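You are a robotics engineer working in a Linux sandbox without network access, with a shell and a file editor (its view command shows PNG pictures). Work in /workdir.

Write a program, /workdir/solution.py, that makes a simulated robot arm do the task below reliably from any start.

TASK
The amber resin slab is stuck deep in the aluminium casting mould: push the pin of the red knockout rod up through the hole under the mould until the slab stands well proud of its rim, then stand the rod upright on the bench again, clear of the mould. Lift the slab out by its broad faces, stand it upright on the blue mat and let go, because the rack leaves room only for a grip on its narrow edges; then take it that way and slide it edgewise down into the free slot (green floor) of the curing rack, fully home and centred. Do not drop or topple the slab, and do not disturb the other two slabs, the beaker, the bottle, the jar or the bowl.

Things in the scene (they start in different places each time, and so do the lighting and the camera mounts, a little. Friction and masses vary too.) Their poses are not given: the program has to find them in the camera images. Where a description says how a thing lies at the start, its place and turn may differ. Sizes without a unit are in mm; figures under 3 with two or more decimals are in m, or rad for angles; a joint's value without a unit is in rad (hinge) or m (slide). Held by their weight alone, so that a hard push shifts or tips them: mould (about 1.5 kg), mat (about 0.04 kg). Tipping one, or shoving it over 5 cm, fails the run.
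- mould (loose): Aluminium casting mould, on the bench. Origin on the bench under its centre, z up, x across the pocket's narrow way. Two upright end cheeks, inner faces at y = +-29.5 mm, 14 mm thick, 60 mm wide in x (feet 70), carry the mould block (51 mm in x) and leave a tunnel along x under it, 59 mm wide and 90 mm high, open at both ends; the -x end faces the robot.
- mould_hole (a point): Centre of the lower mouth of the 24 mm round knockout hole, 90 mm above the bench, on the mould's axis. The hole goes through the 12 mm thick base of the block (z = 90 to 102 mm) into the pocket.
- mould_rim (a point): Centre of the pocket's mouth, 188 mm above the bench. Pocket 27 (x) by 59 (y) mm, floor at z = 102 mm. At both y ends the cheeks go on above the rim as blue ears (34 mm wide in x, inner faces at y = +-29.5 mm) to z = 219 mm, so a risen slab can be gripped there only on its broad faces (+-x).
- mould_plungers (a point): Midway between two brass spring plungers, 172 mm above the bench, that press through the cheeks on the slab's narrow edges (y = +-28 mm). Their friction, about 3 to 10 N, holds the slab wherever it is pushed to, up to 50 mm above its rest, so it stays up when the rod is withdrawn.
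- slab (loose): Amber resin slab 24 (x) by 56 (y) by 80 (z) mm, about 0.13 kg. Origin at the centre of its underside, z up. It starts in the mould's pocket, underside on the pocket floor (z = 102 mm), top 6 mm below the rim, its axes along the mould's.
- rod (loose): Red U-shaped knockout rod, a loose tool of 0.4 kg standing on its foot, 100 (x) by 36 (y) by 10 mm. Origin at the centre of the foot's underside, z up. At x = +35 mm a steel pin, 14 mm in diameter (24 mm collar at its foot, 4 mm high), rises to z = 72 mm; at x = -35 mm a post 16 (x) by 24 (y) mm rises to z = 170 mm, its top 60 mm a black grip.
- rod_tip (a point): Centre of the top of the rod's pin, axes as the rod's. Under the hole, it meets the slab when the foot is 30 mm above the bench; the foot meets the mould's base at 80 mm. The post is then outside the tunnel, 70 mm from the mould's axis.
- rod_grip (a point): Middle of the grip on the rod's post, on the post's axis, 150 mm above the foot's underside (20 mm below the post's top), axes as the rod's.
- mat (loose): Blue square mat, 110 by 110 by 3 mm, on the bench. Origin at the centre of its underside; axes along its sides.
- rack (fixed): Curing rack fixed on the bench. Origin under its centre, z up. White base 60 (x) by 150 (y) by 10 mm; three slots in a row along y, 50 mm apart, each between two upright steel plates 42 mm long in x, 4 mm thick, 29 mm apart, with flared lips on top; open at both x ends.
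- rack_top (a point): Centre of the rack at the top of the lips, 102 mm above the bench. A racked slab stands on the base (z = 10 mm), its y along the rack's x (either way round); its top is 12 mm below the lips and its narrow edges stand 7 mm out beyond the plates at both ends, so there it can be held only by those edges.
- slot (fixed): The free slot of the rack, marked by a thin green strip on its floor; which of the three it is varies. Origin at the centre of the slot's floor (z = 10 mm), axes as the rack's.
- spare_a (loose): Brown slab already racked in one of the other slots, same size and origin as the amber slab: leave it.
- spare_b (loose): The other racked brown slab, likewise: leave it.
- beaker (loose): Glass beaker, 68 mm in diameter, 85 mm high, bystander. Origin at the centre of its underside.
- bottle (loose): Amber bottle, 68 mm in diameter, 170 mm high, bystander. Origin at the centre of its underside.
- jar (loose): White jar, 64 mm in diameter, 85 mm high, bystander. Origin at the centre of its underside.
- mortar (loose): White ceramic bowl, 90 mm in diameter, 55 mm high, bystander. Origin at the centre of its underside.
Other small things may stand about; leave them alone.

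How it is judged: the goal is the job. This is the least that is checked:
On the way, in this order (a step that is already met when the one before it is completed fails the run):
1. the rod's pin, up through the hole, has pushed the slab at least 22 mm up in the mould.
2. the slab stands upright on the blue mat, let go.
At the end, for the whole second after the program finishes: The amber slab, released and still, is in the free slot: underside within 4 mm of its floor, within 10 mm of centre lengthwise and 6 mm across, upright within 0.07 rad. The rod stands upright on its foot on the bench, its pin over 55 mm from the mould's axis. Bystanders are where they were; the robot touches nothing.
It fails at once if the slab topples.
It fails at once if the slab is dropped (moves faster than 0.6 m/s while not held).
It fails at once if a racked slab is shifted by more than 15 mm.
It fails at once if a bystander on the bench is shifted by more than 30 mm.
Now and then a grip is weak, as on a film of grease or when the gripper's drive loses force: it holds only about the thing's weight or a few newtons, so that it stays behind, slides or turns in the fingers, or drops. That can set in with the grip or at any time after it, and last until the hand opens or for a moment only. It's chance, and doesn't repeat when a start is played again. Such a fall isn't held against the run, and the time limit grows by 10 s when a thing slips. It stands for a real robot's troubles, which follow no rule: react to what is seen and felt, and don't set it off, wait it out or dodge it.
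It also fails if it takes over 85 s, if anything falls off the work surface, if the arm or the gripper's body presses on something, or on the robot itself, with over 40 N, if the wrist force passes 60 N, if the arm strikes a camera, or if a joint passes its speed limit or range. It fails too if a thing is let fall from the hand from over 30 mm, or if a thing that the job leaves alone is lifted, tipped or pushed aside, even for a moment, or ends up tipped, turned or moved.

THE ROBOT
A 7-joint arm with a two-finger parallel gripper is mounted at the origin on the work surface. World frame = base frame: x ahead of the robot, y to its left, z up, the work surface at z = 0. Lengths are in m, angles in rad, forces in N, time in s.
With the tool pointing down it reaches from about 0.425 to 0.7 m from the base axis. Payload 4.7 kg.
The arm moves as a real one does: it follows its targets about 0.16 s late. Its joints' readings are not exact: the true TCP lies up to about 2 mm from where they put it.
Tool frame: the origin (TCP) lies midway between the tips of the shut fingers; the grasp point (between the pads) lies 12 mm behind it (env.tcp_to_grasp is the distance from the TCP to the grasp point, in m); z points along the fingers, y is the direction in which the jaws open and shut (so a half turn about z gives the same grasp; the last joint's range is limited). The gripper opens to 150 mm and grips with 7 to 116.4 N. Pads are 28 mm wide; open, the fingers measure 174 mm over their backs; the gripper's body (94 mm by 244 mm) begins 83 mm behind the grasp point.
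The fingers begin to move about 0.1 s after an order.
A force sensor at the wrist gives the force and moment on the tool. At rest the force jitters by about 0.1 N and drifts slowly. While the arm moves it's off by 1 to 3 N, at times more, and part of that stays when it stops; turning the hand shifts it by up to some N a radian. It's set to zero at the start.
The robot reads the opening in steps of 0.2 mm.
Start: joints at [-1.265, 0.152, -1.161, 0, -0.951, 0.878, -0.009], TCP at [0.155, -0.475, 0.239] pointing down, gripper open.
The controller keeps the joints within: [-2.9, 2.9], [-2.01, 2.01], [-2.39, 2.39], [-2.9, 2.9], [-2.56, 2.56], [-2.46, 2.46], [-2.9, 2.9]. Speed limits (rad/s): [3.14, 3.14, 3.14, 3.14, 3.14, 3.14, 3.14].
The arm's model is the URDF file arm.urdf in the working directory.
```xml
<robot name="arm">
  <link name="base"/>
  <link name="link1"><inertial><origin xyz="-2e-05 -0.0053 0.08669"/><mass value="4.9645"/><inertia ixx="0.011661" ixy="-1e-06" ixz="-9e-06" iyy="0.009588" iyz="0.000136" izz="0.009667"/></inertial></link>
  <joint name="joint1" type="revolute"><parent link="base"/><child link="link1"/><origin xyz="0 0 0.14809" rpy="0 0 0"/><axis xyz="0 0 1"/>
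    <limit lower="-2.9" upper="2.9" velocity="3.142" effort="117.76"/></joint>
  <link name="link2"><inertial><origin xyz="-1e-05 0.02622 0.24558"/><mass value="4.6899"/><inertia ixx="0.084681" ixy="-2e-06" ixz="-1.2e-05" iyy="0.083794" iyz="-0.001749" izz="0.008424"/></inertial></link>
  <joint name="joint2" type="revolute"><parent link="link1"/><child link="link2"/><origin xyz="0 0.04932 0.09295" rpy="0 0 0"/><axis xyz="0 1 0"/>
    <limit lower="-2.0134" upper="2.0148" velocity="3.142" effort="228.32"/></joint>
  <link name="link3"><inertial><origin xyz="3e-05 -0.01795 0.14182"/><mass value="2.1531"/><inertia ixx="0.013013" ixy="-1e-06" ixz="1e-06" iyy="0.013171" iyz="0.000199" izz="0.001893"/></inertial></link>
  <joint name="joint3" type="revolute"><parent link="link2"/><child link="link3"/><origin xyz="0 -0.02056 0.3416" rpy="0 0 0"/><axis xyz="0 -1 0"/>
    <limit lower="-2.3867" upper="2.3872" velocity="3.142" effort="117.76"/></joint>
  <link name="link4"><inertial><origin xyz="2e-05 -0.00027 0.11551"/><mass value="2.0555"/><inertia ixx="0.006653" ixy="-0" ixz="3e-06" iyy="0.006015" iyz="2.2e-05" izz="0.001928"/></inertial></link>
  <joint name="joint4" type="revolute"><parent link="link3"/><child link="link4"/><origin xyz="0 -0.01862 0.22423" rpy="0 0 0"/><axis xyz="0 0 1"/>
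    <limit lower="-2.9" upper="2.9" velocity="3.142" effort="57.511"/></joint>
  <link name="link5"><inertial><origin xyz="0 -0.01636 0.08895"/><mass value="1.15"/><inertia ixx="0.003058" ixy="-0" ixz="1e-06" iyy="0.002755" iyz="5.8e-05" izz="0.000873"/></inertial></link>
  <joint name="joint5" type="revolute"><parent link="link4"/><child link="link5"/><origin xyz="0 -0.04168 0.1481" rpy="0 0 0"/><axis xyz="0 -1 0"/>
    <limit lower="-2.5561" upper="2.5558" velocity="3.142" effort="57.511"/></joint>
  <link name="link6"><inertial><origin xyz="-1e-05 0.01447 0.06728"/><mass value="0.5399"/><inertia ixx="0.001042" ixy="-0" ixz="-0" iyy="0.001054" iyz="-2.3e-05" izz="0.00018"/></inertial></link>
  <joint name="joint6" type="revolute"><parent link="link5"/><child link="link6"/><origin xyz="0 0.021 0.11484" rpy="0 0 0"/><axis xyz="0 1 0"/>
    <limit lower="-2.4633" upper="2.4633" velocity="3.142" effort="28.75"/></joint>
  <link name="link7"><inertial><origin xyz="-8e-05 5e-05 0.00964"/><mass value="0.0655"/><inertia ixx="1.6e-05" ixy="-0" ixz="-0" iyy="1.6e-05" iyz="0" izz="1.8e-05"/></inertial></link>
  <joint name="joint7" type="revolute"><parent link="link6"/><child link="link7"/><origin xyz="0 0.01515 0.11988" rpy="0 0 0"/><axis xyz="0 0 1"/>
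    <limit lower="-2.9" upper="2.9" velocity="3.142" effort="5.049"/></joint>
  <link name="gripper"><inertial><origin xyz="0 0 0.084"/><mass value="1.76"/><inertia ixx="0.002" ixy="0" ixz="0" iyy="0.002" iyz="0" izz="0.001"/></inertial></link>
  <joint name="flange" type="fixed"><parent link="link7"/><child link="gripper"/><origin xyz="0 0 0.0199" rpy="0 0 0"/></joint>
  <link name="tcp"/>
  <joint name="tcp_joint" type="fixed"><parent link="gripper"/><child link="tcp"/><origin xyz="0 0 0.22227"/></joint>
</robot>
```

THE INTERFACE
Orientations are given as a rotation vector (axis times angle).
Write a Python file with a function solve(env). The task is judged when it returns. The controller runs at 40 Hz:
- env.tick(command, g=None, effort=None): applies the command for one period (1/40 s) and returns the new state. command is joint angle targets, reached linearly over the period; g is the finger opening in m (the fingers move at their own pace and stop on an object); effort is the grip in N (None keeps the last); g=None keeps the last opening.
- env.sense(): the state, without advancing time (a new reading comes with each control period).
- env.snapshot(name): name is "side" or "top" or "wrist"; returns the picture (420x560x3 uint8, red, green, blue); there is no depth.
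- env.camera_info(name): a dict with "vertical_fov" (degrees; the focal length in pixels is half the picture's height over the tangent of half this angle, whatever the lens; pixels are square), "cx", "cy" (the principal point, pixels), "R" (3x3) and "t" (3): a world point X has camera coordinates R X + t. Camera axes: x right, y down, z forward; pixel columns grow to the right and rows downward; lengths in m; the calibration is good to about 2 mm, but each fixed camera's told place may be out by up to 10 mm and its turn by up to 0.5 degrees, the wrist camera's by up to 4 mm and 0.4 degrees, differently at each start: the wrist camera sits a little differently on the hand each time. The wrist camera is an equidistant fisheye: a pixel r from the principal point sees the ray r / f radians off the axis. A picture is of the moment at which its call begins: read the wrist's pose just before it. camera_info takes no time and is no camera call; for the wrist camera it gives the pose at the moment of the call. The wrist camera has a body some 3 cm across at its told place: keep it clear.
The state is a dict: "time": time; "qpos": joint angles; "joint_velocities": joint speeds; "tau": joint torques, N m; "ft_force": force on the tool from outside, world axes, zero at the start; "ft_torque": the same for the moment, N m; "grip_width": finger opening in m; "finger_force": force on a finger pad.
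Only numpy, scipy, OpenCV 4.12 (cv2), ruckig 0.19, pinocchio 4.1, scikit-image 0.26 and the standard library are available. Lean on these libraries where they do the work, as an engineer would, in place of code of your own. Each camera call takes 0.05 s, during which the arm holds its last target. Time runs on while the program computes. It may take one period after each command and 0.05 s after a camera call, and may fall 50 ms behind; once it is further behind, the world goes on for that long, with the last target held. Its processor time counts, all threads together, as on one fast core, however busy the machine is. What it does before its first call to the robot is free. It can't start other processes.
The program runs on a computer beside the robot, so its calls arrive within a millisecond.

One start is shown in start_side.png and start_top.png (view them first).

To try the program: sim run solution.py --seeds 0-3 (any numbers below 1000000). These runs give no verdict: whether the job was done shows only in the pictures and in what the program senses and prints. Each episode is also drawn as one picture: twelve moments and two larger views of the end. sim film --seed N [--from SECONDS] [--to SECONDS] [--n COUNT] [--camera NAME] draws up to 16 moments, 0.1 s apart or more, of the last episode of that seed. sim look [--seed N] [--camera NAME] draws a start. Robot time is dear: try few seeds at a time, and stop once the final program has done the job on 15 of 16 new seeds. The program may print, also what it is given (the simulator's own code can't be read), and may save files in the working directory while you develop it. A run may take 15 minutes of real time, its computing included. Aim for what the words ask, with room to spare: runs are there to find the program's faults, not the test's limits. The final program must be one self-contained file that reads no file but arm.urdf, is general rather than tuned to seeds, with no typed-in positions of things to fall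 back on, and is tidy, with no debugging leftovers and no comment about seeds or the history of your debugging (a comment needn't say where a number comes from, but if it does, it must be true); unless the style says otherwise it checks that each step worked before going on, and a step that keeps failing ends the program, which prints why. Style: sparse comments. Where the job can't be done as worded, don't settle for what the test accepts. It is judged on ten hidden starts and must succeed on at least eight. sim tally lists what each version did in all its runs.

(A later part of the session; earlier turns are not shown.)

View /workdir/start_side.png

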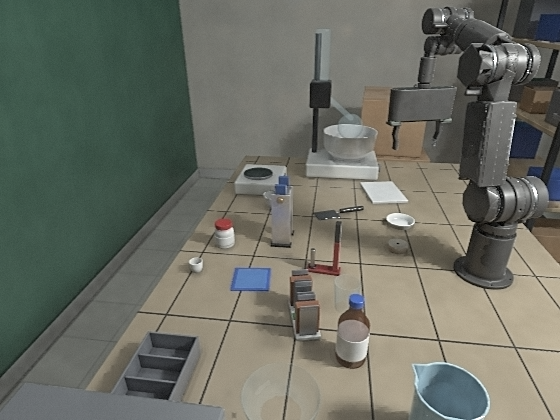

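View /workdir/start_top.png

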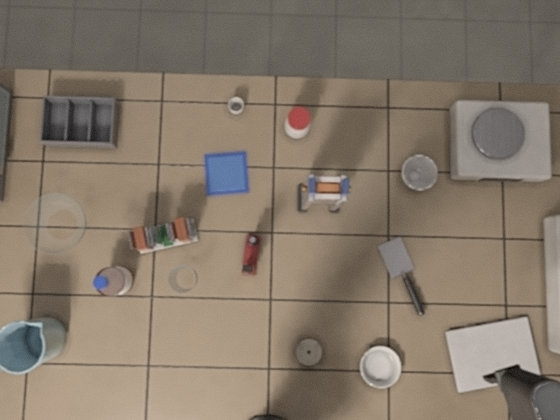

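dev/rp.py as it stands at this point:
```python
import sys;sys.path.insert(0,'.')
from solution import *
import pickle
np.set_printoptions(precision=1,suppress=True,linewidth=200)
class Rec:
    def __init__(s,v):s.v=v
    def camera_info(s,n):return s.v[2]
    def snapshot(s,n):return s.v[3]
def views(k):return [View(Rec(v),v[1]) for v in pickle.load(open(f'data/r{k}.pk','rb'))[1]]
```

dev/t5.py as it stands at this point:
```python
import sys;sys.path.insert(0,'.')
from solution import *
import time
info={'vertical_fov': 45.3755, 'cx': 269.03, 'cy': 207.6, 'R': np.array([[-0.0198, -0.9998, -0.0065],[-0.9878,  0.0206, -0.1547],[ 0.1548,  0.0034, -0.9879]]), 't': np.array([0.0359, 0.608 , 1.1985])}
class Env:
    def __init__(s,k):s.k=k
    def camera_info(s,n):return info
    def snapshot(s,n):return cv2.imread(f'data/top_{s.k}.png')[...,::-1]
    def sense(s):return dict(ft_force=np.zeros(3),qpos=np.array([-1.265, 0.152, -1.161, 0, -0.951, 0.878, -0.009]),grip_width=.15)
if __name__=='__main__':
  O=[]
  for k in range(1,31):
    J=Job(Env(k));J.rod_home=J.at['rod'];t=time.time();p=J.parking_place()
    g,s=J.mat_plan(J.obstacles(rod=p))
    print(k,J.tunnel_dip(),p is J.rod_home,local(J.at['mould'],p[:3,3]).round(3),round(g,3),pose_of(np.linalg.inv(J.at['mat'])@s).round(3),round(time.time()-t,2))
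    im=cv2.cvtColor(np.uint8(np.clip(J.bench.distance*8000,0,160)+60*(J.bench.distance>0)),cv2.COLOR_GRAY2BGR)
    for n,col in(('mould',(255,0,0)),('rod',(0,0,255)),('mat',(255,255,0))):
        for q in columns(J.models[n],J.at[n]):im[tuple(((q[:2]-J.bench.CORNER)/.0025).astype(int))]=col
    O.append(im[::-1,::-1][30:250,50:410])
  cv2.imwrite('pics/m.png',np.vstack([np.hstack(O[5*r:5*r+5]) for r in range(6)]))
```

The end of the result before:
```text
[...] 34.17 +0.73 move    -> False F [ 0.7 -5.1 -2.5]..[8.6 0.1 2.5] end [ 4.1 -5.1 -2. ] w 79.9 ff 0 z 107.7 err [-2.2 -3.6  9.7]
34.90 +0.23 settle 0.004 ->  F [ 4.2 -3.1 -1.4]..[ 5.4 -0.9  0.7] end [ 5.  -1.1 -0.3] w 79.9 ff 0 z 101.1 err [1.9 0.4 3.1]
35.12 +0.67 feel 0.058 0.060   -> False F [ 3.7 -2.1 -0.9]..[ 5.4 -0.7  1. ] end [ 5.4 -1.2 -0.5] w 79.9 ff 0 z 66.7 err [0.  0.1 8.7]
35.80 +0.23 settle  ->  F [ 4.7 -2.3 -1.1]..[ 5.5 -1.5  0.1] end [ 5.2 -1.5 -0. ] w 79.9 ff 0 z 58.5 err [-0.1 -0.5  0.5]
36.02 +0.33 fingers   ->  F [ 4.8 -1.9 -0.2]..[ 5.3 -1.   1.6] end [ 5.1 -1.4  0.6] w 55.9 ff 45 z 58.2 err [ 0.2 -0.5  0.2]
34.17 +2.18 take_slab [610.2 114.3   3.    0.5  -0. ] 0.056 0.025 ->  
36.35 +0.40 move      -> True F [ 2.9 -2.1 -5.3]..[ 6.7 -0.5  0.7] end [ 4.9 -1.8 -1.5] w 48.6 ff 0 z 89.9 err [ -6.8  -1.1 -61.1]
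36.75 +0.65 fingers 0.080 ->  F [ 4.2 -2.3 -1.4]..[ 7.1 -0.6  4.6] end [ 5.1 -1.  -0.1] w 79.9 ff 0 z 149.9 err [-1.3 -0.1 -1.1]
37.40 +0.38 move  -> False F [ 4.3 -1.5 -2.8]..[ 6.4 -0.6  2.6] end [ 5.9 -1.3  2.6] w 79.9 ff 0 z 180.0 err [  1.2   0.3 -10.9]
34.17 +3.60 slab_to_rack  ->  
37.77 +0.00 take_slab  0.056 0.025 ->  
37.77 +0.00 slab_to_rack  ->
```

```bash
cd /workdir; wc -l solution.py; cat > dev/tk.py <<'E'
import sys;sys.path.insert(0,'dev')
from rp import *
from t5 import Env
A=Arm(Env(1));np.set_printoptions(precision=2)
L,V=pickle.load(open(f'data/r{sys.argv[1]}.pk','rb'))
for q,g,e,s in L[::int(sys.argv[4]) if len(sys.argv)>4 else 1]:
    if float(sys.argv[2])<s['time']<float(sys.argv[3]):print('%.2f'%s['time'],(A.forward(s['qpos'])[:3,3]*1e3).round(1),'%.1f'%(A.forward(q)[2,3]*1e3),s['ft_force'],s['ft_torque'],'%.1f %.1f'%(s['grip_width']*1e3,s['finger_force']))
E
python dev/tk.py 6 36 37.1; sim film --seed 4 --from 36.2 --to 37.7 --n 16 --camera side
```

View /workdir/pics/film_10_4.png

```text
947 solution.py
36.02 [610.1 113.8  58.5] 58.0 [ 5.24 -1.53 -0.05] [-0.04 -0.15 -0.05] 79.9 0.0
36.05 [610.3 113.8  58.5] 58.0 [ 5.04 -1.38 -0.17] [-0.02 -0.17 -0.05] 79.9 0.0
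36.08 [610.4 113.8  58.4] 58.0 [ 5.16 -1.3   0.07] [-0.02 -0.16 -0.05] 79.9 0.0
36.10 [610.5 113.8  58.4] 58.0 [ 4.84 -0.97  0.07] [-0.01 -0.17 -0.04] 79.9 0.0
36.12 [610.5 113.8  58.4] 58.0 [ 4.94 -1.2  -0.08] [-0.01 -0.15 -0.03] 79.9 0.0
36.15 [610.5 113.8  58.3] 58.0 [ 5.   -1.2  -0.06] [-0.03 -0.14 -0.03] 78.5 0.0
36.17 [610.5 113.8  58.3] 58.0 [ 5.   -1.36  0.02] [-0.03 -0.14 -0.04] 75.1 0.0
36.20 [610.5 113.8  58.3] 58.0 [ 5.   -1.22 -0.07] [-0.01 -0.15 -0.06] 71.0 0.0
36.23 [610.5 113.8  58.2] 58.0 [ 4.91 -1.21  0.07] [-0.04 -0.15 -0.06] 66.4 0.0
36.25 [610.5 113.8  58.2] 58.0 [ 5.12 -1.37 -0.14] [-0.03 -0.13 -0.06] 61.5 0.0
36.27 [610.4 113.9  58.2] 58.0 [ 5.1  -1.06  1.63] [ 0.19 -0.08 -0.04] 56.1 0.6
36.30 [610.5 113.8  58.2] 58.0 [ 5.35 -1.91  0.42] [-0.13 -0.15 -0.04] 55.9 45.0
36.33 [610.5 113.8  58.2] 58.0 [ 4.89 -1.12  0.62] [ 0.12 -0.11 -0.05] 55.9 45.0
36.35 [610.5 113.8  58.2] 58.0 [ 5.08 -1.35  0.59] [ 0.   -0.15 -0.05] 55.9 45.0
36.38 [610.5 113.8  58.2] 58.1 [ 5.08 -1.36  0.58] [-0.03 -0.15 -0.06] 55.9 45.0
36.40 [610.5 113.8  58.2] 58.5 [ 5.09 -1.37  0.46] [ 0.03 -0.14 -0.03] 55.9 45.0
36.42 [610.5 113.8  58.2] 59.6 [ 4.95 -1.41  0.4 ] [ 0.05 -0.14 -0.05] 55.9 45.0
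36.45 [610.5 113.8  58.2] 61.5 [ 5.08 -2.14  0.12] [-0.16 -0.17 -0.06] 55.9 45.0
36.48 [610.5 114.   58.2] 64.5 [ 5.18 -1.19  0.69] [-0.03 -0.15 -0.05] 55.9 25.3
36.50 [610.5 114.1  58.2] 68.5 [ 5.17 -1.88  0.65] [-0.1  -0.18 -0.04] 55.9 10.9
36.52 [610.4 114.1  58.2] 73.6 [ 4.8  -1.71  0.58] [-0.08 -0.16 -0.04] 55.9 7.3
36.55 [610.4 114.1  58.2] 79.7 [ 5.25 -1.56  0.24] [-0.06 -0.19 -0.04] 55.9 6.3
36.58 [610.1 114.2  58.3] 86.8 [ 6.66 -1.3  -1.75] [ 0.01 -0.39 -0.04] 55.9 6.0
36.60 [609.1 114.1  58.8] 94.8 [ 5.59 -1.01 -2.85] [ 0.03 -0.29 -0.05] 55.9 5.9
36.62 [607.5 113.9  60.3] 103.5 [ 5.15 -0.47 -4.21] [ 0.04 -0.22 -0.05] 55.9 5.9
36.65 [605.8 113.6  63.3] 112.7 [ 4.04 -1.48 -5.13] [ 0.01 -0.09 -0.05] 55.9 5.9
36.67 [604.5 113.3  68. ] 122.2 [ 3.32 -1.82 -4.63] [-0.02 -0.1  -0.05] 55.9 5.9
36.70 [603.6 113.1  74.3] 131.9 [ 2.91 -1.2  -5.26] [-0.05 -0.12 -0.04] 55.9 5.9
36.73 [603.1 113.   81.7] 141.6 [ 4.48 -1.69 -3.74] [-0.06 -0.13 -0.04] 55.9 5.8
36.75 [603.4 113.2  89.9] 150.9 [ 4.92 -1.8  -1.48] [-0.03 -0.04 -0.05] 48.6 0.0
36.77 [604.4 113.4  98.5] 150.9 [ 4.99 -1.26 -1.4 ] [-0.01 -0.14 -0.05] 37.7 0.0
36.80 [605.6 113.5 107.4] 150.9 [ 4.18 -0.99  0.83] [-0.02 -0.16 -0.04] 26.7 0.0
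36.83 [606.9 113.7 116.2] 150.9 [ 4.52 -0.87  1.64] [-0.   -0.18 -0.05] 16.4 0.0
36.85 [608.3 113.9 124.2] 150.9 [ 6.06 -1.93  3.25] [-0.04 -0.17 -0.04] 9.7 0.0
36.88 [609.6 114.2 130.9] 150.9 [ 5.45 -0.56  4.64] [-0.06 -0.18 -0.04] 11.2 0.0
36.90 [610.8 114.5 135.7] 150.9 [ 5.43 -1.28  4.3 ] [-0.01 -0.17 -0.05] 14.5 0.0
36.92 [611.8 114.7 139. ] 150.9 [ 4.8  -1.23  3.42] [-0.02 -0.17 -0.04] 18.6 0.0
36.95 [612.5 114.8 141. ] 150.9 [ 6.96 -0.93  3.09] [ 0.03 -0.38 -0.04] 23.2 0.0
36.98 [612.1 114.7 142.2] 150.9 [ 7.09 -1.02  1.2 ] [ 0.02 -0.28 -0.05] 28.4 0.0
37.00 [610.9 114.5 143. ] 150.9 [ 4.79 -1.95 -0.28] [-0.04 -0.13 -0.05] 33.5 0.0
37.02 [609.7 114.3 143.6] 150.9 [ 4.67 -1.54 -0.11] [-0.04 -0.11 -0.02] 38.7 0.0
37.05 [608.7 114.1 144.1] 150.9 [ 4.74 -1.29 -1.07] [-0.03 -0.11 -0.05] 44.3 0.0
37.08 [608.  114.  144.7] 150.9 [ 5.16 -0.99 -1.18] [-0.04 -0.11 -0.05] 49.7 0.0
picture: /workdir/pics/part_3_4.png
```

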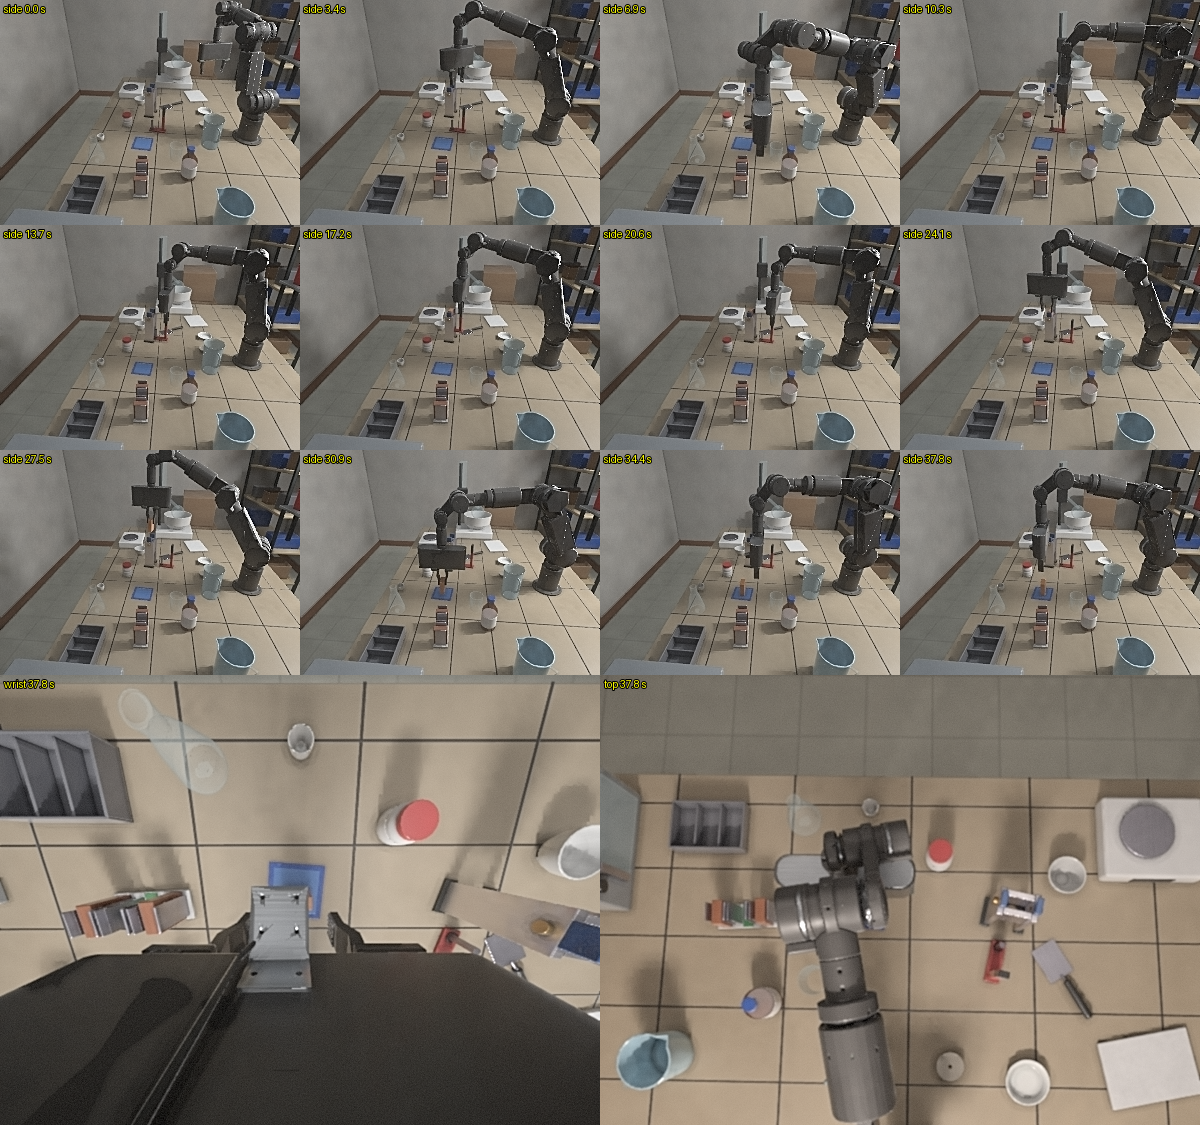

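```bash
cd /workdir; grep -n "^class\|^def\|^    def" solution.py | wc -l;  grep "^    def\|^def" solution.py | sort | uniq -d; sed -n '/^# -* the job/,$p' solution.py
```

```text
94
    def __init__(self, env):
# ---------------------------------------------------------------- the job

class Job:
    def __init__(self, env):
        self.arm = Arm(env)
        top = View(env, "top")
        self.at, self.free = rough_places(top)
        self.models = {"mould": MOULD, "rod": ROD, "mat": MAT, "bottle": BOTTLE,
                       "rack": rack_model(self.free)}
        self.bench = BenchMap(top, [(self.models[n], self.at[n]) for n in ("mould", "rod", "mat")])
        self.rod_in_hand = None
        self.slab = None

    def run(self):
        self.survey()
        self.attempt("knock the slab up", self.knock_out)
        self.attempt("stand the rod on the bench", self.park_rod)
        self.attempt("stand the slab on the mat", self.slab_to_mat)
        self.attempt("rack the slab", self.slab_to_rack)

    def attempt(self, what, step):
        for _ in range(TRIES):
            try:
                return step()
            except Retry as trouble:
                print(f"{self.arm.state['time']:.1f} s, trying to {what}: {trouble}")
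        raise Failure(f"could not {what} in {TRIES} tries")

    # ---- getting about and looking

    def obstacles(self, **moved):
        at = {**self.at, **moved}
        points = [columns(self.models[name], at[name]) for name in ("mould", "rod", "rack", "bottle")]
        return np.vstack(points + ([] if self.slab is None else [columns(SLAB, self.slab)]))

    def safe_height(self, poses, hang=0.0):
        obstacles, opening = self.obstacles(), max(self.arm.opening, SLAB_WIDE)
        for z in np.arange(0.12 + hang, 0.32, 0.005):
            if hand_clearance([at_height(p, z) for p in poses], obstacles, opening, hang) > 0.012:
                break
        return z

    def travel(self, goal, hang=0.0, **options):
        """Go up, over and down to the goal."""
        start = self.arm.pose
        z = self.safe_height(between([start, goal], 25), hang)
        goals = []
        if start[2] < z:
            goals += [at_height(start, max(start[2], min(z, reach_height(start))))]
            goals += [within_reach(at_height(start, z))]
        if goal[2] < z:
            goals += [within_reach(at_height(goal, z))]
            goals += [at_height(goal, max(goal[2], min(z, reach_height(goal))))]
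        return self.arm.move(*goals, goal, **options)

    def look_at(self, T, yaw, z):
        """Bring the wrist camera over a frame's origin."""
        pose = pose_of(frame(*T[:2, 3], z, yaw) @ frame(-CAMERA_AHEAD))
        pose[2:4] = max(z, self.safe_height([pose])), yaw
        self.travel(within_reach(pose))
        self.arm.settle(0.01)

    def measure(self, name, z, turn=0.0, at=np.eye(4)):
        for _ in range(2):
            self.look_at(self.at[name] @ at, pose_of(self.at[name])[3] + turn, z)
            T, share = self.arm.look().locate(self.models[name], self.at[name])
            if share > 0.5:
                self.at[name] = frame(*T[:2, 3], 0, pose_of(T)[3])
                return
            z += 0.02
        raise Failure(f"the {name} is not to be made out in the wrist picture")

    def side_turn(self):
        """The quarter turn that views the mould from its side nearer to the robot."""
        return QUARTER * np.sign(self.at["mould"][:2, 1] @ self.at["mould"][:2, 3])

    def survey(self):
        rough = dict(self.at)
        self.arm.opening = 0.07
        # The mould seen at two hand yaws shows how far the camera is from its told place.
        sightings = []
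        for turn in (self.side_turn(), 0.0):
            self.measure("mould", 0.25, turn)
            sightings.append((self.at["mould"][:2, 3], self.arm.hand()[:2, :2]))
        (p, A), (q, B) = sightings
        offset = np.linalg.solve(A - B, q - p)
        if np.linalg.norm(offset) > 0.012:
            raise Failure("the two views of the mould disagree")
        self.arm.camera_offset = np.r_[offset, 0]
        self.at["mould"] = frame(*(B @ offset)) @ self.at["mould"]
        shift = (self.at["mould"] - rough["mould"])[:2, 3]
        for name in ("rack", "mat", "rod"):
            self.at[name] = frame(*shift) @ rough[name]
        self.measure("mat", 0.25)
        self.measure("rack", 0.2, at=frame(y=0.035 * self.free))
        self.bench.shift = (self.at["mat"] - rough["mat"])[:2, 3]
        self.at["bottle"] = frame(*(self.at["rack"] - rough["rack"])[:2, 3]) @ rough["bottle"]
        self.slot = self.at["rack"] @ frame(0, 0.05 * self.free, SLOT_FLOOR, QUARTER)
        self.rod_home = self.at["rod"]

    # ---- the rod

    def rod_now(self):
        return self.arm.hand() @ self.rod_in_hand

    def hand_for_rod(self, rod):
        return pose_of(rod @ np.linalg.inv(self.rod_in_hand))

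    def rod_before_mould(self, x, y=0.0, z=0.0, dip=0.0):
        """The rod's frame with the foot of its pin at (x, y, z) in the mould's frame."""
        return self.at["mould"] @ frame(x, y, z, 0, dip) @ frame(-PIN_X)

    def rod_in_tunnel(self, rod):
        x, y, _ = local(self.at["mould"], apply(rod, (PIN_X, 0, 0)))
        return -0.047 < x < 0.04 and abs(y) < 0.03

    def rod_room(self, poses):
        """Gaps that the rod's foot leaves to unknown things and to the mould."""
        foot = np.vstack([columns(ROD[:1], frame(*pose)) for pose in poses])
        to_mould = (abs(local(self.at["mould"], foot)[:, :2]) - (0.035, 0.056)).max(1).min()
        return self.bench.room(foot), to_mould

    def take_rod(self):
        self.arm.opening = 0.06
        self.measure("rod", 0.21, at=frame(-0.005))
        grip = self.at["rod"] @ frame(POST_X, 0, ROD_TCP_Z)
        self.travel(at_height(pose_of(grip), 0.185))
        self.arm.settle(0.005)
        if self.arm.feel(ROD_TCP_Z, 0.07, 6, self.arm.force(3)):
            self.arm.move(at_height(self.arm.pose, 0.19))
            raise Retry("the fingers met something")
        self.arm.settle()
        self.unloaded = self.arm.force(3)
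        self.arm.fingers(0, ROD_EFFORT)
        self.rod_in_hand = np.linalg.inv(grip) @ self.at["rod"]
        if not self.arm.holds(POST_WIDE):
            self.drop_tool("the fingers missed the rod")
        self.arm.move(at_height(self.arm.pose, ROD_TCP_Z + ROD_LIFT), speed=0.06)
        self.arm.wait(0.3)
        self.loaded = self.arm.force(3)
        if self.unloaded[2] - self.loaded[2] < 2.5:
            self.drop_tool("the rod stayed behind")

    def rod_lost(self):
        return self.arm.force(5)[2] - self.loaded[2] > 2.8 or not self.arm.holds(POST_WIDE)

    def check_rod(self):
        """See that the rod still sits in the hand as it was taken, and note exactly how."""
        view, expected = self.arm.look(), self.rod_now()
        seen, share = view.locate(ROD, expected, 0.012, (0,), sigma=(0.005, 0.003, 0.0005, 0.01))
        if share < 0.6 or np.linalg.norm((seen - expected)[:2, 3]) > 0.004:
            self.drop_tool("the rod has moved in the fingers")
        self.rod_in_hand = np.linalg.inv(self.arm.hand()) @ seen

    def set_rod_down(self):
        arm = self.arm
        arm.wait(0.15)
        arm.move(np.r_[arm.pose[:4], 0], speed=0.1)
        if arm.pose[2] > ROD_TCP_Z + 0.004:
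            arm.feel(ROD_TCP_Z + 0.004, 0.04, 5, self.unloaded)
        arm.feel(ROD_TCP_Z - 0.004, 0.012, 1, self.unloaded)
        arm.wait(0.15)
        self.at["rod"] = frame(*at_height(pose_of(self.rod_now()), 0)[:4])
        self.rod_in_hand = None
        arm.fingers(0.06)
        arm.move(at_height(arm.pose, 0.19), speed=0.3)

    def drop_tool(self, why):
        self.set_rod_down()
        raise Retry(why)

    def tunnel_dip(self):
        """Nose-down tilt that lifts the rod's heel over anything lying before the tunnel."""
        return 0.25 if self.rod_room([pose_of(self.rod_before_mould(-0.05))])[0] < 0.01 else 0.0

    def tunnel_way(self):
        """Rod frames from the tunnel's mouth to under the hole."""
        dip = self.tunnel_dip()
        lean, z = 0.072 * np.sin(dip), ROD_LIFT + 0.008 * dip
        way = [self.rod_before_mould(-0.05 - lean, 0, z, dip)]
        if dip:
            way += [self.rod_before_mould(-0.022 - lean, 0, z, dip)]
        return way + [self.rod_before_mould(0, 0, ROD_LIFT)]

    def move_rod(self, frames, speed):
        if self.arm.move(*map(self.hand_for_rod, frames), speed=speed, accel=0.7, stop=self.rod_lost):
            self.drop_tool("the rod slipped or met something")

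    def carry_rod(self, goal):
        """Carry the rod round the mould: low over bare bench, else high over what lies there."""
        start = self.rod_now()
        way_out = self.tunnel_way()[-2::-1] if self.rod_in_tunnel(start) else []
        start = way_out[-1] if way_out else start
        ends = [np.r_[pose_of(T)[:4], 0] for T in (start, goal)]
        corners = [pose_of(self.rod_before_mould(x, y)) for x in (-0.07, -0.11) for y in (-0.09, 0.09)]
        beside = [pose_of(self.rod_before_mould(local(self.at["mould"], end[:3])[0] + PIN_X, y))
                  for end in ends for y in (-0.1, 0.1)]
        routes = [[]] + [[c] for c in corners] + [
            pair for c in corners for b in beside for pair in ([b, c], [c, b])]
        options = []
        for via in routes:
            path = [ends[0], *via, ends[1]]
            to_things, to_mould = self.rod_room(between(path)[1:-1])
            if to_mould > min(0.012, self.rod_room(ends)[1] - 0.002) - 0.002 * (not via):
                length = np.linalg.norm(np.diff(path, axis=0)[:, :2], axis=1).sum()
                options.append((to_things < 0.015, length + 0.05 * len(via), path))
        if not options:
            raise Failure("there is no way round the mould for the rod")
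        crowded, _, path = min(options, key=lambda option: option[:2])
        z = 0.115 if crowded else ROD_LIFT
        if way_out and (crowded or len(path) > 2 or len(way_out) > 1):
            self.move_rod(way_out, 0.12)
            way_out = []
        self.move_rod([frame(*at_height(pose, z)) for pose in path[len(way_out):]] + [goal], 0.22)

    def see_mould(self):
        """Update the mould's place from a picture taken above it; returns the slab's rise."""
        view = self.arm.look()
        mould, share = view.locate(MOULD, self.at["mould"], 0.012, (-0.05, 0, 0.05),
                                   sigma=(0.01, 0.01, 0.004, 0.1))
        if share < 0.4:
            raise Failure("the mould is no longer where it was")
        self.at["mould"] = frame(*mould[:2, 3], 0, pose_of(mould)[3])
        return slab_rise(view, mould)

    def push_slab(self, nudge, zero):
        """Push the slab up and lower the pin again; returns whether the slab stays up."""
        arm = self.arm

        def hand(x, y, z):
            return self.hand_for_rod(self.rod_before_mould(x, y, z))

        top = PIN_MEETS_SLAB + PUSH
        arm.feel(hand(0, 0, top)[2], 0.04, 14, zero)
        arm.wait(0.2)
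        if any(nudge):
            arm.move(hand(*nudge, top), speed=0.015)
            arm.wait(0.2)
        pushed = self.see_mould()
        if pushed is None or pushed < PUSH - 0.01:
            self.drop_tool("the slab did not rise with the rod")
        arm.move(hand(*nudge, top - 0.002), speed=0.01)
        arm.move(hand(0, 0, PIN_MEETS_SLAB + 0.01), speed=0.12)
        arm.wait(0.2)
        first = self.see_mould() or 0
        if first > pushed - 0.0015:
            return True
        arm.wait(0.7)
        second = self.see_mould() or 0
        print("watch", pushed, first, second)
        return second > ENOUGH_RISE + 0.01 and second > first - 0.0012

    def knock_out(self):
        arm = self.arm
        self.take_rod()
        way = self.tunnel_way()
        self.carry_rod(way[0])
        arm.settle(0.003)
        self.check_rod()
        self.move_rod(way[1:], 0.1)
        arm.settle(0.003)
        self.see_mould()
        self.move_rod(self.tunnel_way()[-1:], 0.1)
        arm.settle()
        zero, low = arm.force(3), arm.pose[2]
        if arm.feel(low - ROD_LIFT + PIN_MEETS_SLAB - 0.002, 0.025, 4, zero):
            self.drop_tool("the pin missed the hole")
        # A slab that leans in the pocket can creep back down; a nudge seats it differently.
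        if not any(self.push_slab(nudge, zero) for nudge in PIN_NUDGES + PIN_NUDGES[1:]):
            self.drop_tool("the slab keeps sinking back")
        if arm.feel(low, 0.07, 6, zero):
            self.set_rod_down()
        else:
            arm.settle(0.002)

    def parking_place(self):
        """Bare bench off the mat, where the rod leaves the hand room to work on the mat."""
        def rating(rod):
            off_mat = (abs(local(self.at["mat"], columns(ROD[:1], rod))[:, :2]).max(1) - 0.055).min()
            room = min(off_mat, *self.rod_room([pose_of(rod)]))
            if room < 0.012 and rod is not self.rod_home:
                return -1.0
            return min(self.mat_plan(self.obstacles(rod=rod))[0], 0.015)

        places = [self.rod_before_mould(x, y) for y in (0, -0.06, 0.06) for x in (-0.08, -0.12)]
        return max([rod for rod in places if np.hypot(*rod[:2, 3]) > 0.34] + [self.rod_home], key=rating)

    def park_rod(self):
        place = self.parking_place()
        if self.rod_in_hand is None:
            self.take_rod()
        self.carry_rod(frame(z=ROD_LIFT) @ place)
        self.set_rod_down()
        self.arm.wait(0.2)
        seen, share = self.arm.look().locate(ROD, self.at["rod"], 0.015, (0,))
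        if share > 0.6:
            self.at["rod"] = frame(*seen[:2, 3], 0, pose_of(seen)[3])
        else:
            self.measure("rod", 0.21)
        if np.linalg.norm((self.at["rod"] - place)[:2, 3]) > 0.012:
            raise Retry("the rod is not where it was meant to stand")

    # ---- the slab

    def mat_plan(self, obstacles):
        """(clearance, slab frame on the mat) that leaves most room for both grips."""
        z = MAT_TOP + SLAB_HEIGHT - 0.025
        obstacles = obstacles[np.linalg.norm(obstacles[:, :2] - self.at["mat"][:2, 3], axis=1) < 0.2]
        obstacles = np.vstack([obstacles, np.zeros(3)])
        best = (-np.inf,)
        for x, y, yaw in itertools.product((0, -0.018, 0.018), (0, -0.018, 0.018), np.arange(-6, 6) * np.pi / 12):
            spot = apply(self.at["mat"], (x, y, MAT_TOP))
            grips = [np.r_[spot[:2], z, yaw + turn, 0] for turn in (0, QUARTER)]
            gap = hand_clearance(grips, obstacles, 0.08)
            merit = min(gap, 0.03) - 0.2 * np.hypot(x, y) - 0.002 * abs(yaw)
            if merit > best[0]:
                best = (merit, gap, frame(*spot, yaw))
        return best[1:]

    def grip_yaw(self, yaw, place):
        """Of the two equal grips, the one nearest to the hand's yaw within the wrist's range."""
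        bearing = np.arctan2(place[1, 3], place[0, 3])
        yaws = [y for y in yaw + np.pi * np.arange(-2, 3) if abs(y - bearing) < 2.5]
        return min(yaws, key=lambda y: abs(y - self.arm.pose[3]))

    def take_slab(self, slab, width, depth):
        """Grip the slab across `width`, the fingertips `depth` below its top."""
        arm = self.arm
        yaw = self.grip_yaw(pose_of(slab)[3] + (QUARTER if width == SLAB_THICK else 0), slab)
        grip = np.r_[slab[:2, 3], slab[2, 3] + SLAB_HEIGHT - depth, yaw, 0]
        arm.opening = width + 0.024
        self.slab = None
        if hand_clearance(grip, self.obstacles(), 0) < -0.02:
            raise Failure("there is no room for the hand at the slab")
        self.slab = slab
        self.travel(at_height(grip, grip[2] + depth + 0.015))
        arm.settle(0.004)
        if arm.feel(grip[2], 0.06, 6, arm.force(3)):
            self.let_go(width, "the fingers met something")
        arm.settle()
        arm.fingers(0, SLAB_EFFORT)
        if not arm.holds(width):
            self.let_go(width, "the fingers missed the slab")
        self.slab = None

    def let_go(self, width, trouble=None):
        self.arm.fingers(width + 0.024)
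        self.arm.move(at_height(self.arm.pose, min(self.arm.pose[2] + 0.04, reach_height(self.arm.pose))), speed=0.3)
        if trouble:
            raise Retry(trouble)

    def lower_slab(self, z, speed):
        """Lower the slab until it stands; returns how far above z the hand stopped."""
        arm = self.arm
        zero = arm.force(3)
        if not arm.feel(z + 0.005, speed, 5, zero):
            arm.feel(z - 0.004, 0.012, 2.5, zero)
        arm.wait(0.15)
        return arm.pose[2] - z

    def see_slab(self, expected):
        """The slab's frame if it stands upright about where expected, else None."""
        self.slab = expected
        self.look_at(expected, self.grip_yaw(pose_of(expected)[3], expected), 0.14)
        slab, share = self.arm.look().locate(SLAB, expected, sigma=(0.01, 0.01, 0.001, 0.1))
        self.slab = frame(*slab[:2, 3], expected[2, 3], pose_of(slab)[3]) if share > 0.7 else None
        return self.slab

    def slab_to_mat(self):
        arm = self.arm
        _, spot = self.mat_plan(self.obstacles())
        arm.opening = 0.05
        mould = self.at["mould"]
        self.look_at(mould, pose_of(mould)[3] + self.side_turn(), 0.245)
        rise = self.see_mould()
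        if rise is None or rise < ENOUGH_RISE:
            raise Failure("the slab is not up in the mould")
        slab = self.at["mould"] @ frame(z=POCKET_FLOOR + rise)
        depth = min(slab[2, 3] + SLAB_HEIGHT - RIM - 0.006, 0.028)
        self.take_slab(slab, SLAB_THICK, depth)

        def lost():
            return not arm.holds(SLAB_THICK)

        clear = at_height(arm.pose, RIM + SLAB_HEIGHT + 0.002)
        if arm.move(clear, within_reach(at_height(clear, EARS + SLAB_HEIGHT + 0.012)), speed=0.15, stop=lost):
            self.let_go(SLAB_THICK, "the slab stayed in the mould")
        z = MAT_TOP + SLAB_HEIGHT - depth
        above = np.r_[spot[:2, 3], z + depth + 0.004, self.grip_yaw(pose_of(spot)[3] + QUARTER, spot), 0]
        if self.travel(above, SLAB_HEIGHT, speed=0.4, stop=lost):
            self.let_go(SLAB_THICK, "the slab fell")
        arm.settle(0.003)
        self.lower_slab(z, 0.04)
        self.let_go(SLAB_THICK)
        if self.see_slab(spot) is None:
            raise Failure("the slab is not standing on the mat")

    def slab_to_rack(self):
        arm = self.arm
        seat = np.r_[self.slot[:2, 3], SLOT_FLOOR + SLAB_HEIGHT, pose_of(self.slot)[3], 0]
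        # A shallower grip keeps the gripper's body above a bottle beside the rack.
        bottle = columns(BOTTLE, self.at["bottle"])
        depth = next((d for d in (0.025, 0.02, 0.015, 0.012)
                      if hand_clearance(seat - (0, 0, d, 0, 0), bottle, 0.08) > 0.012), 0.009)
        self.take_slab(self.slab, SLAB_WIDE, depth)

        def lost():
            return not arm.holds(SLAB_WIDE)

        seat[2:4] = seat[2] - depth, self.grip_yaw(seat[3], self.slot)
        if self.travel(at_height(seat, LIPS + SLAB_HEIGHT + 0.013), SLAB_HEIGHT, speed=0.4, stop=lost):
            self.let_go(SLAB_WIDE, "the slab fell")
        arm.settle()
        short = self.lower_slab(seat[2], 0.04)
        print("short", short, depth)
        self.let_go(SLAB_WIDE)
        if self.see_slab(self.slot) is None:
            raise Failure("the slab is not in the slot")
        print(pose_of(np.linalg.inv(self.slot) @ self.slab))


def solve(env):
    cv2.setNumThreads(1)
    try:
        Job(env).run()
        print("done: the slab is in the rack")
    except Failure as why:
        print(f"stopped: {why}")
```

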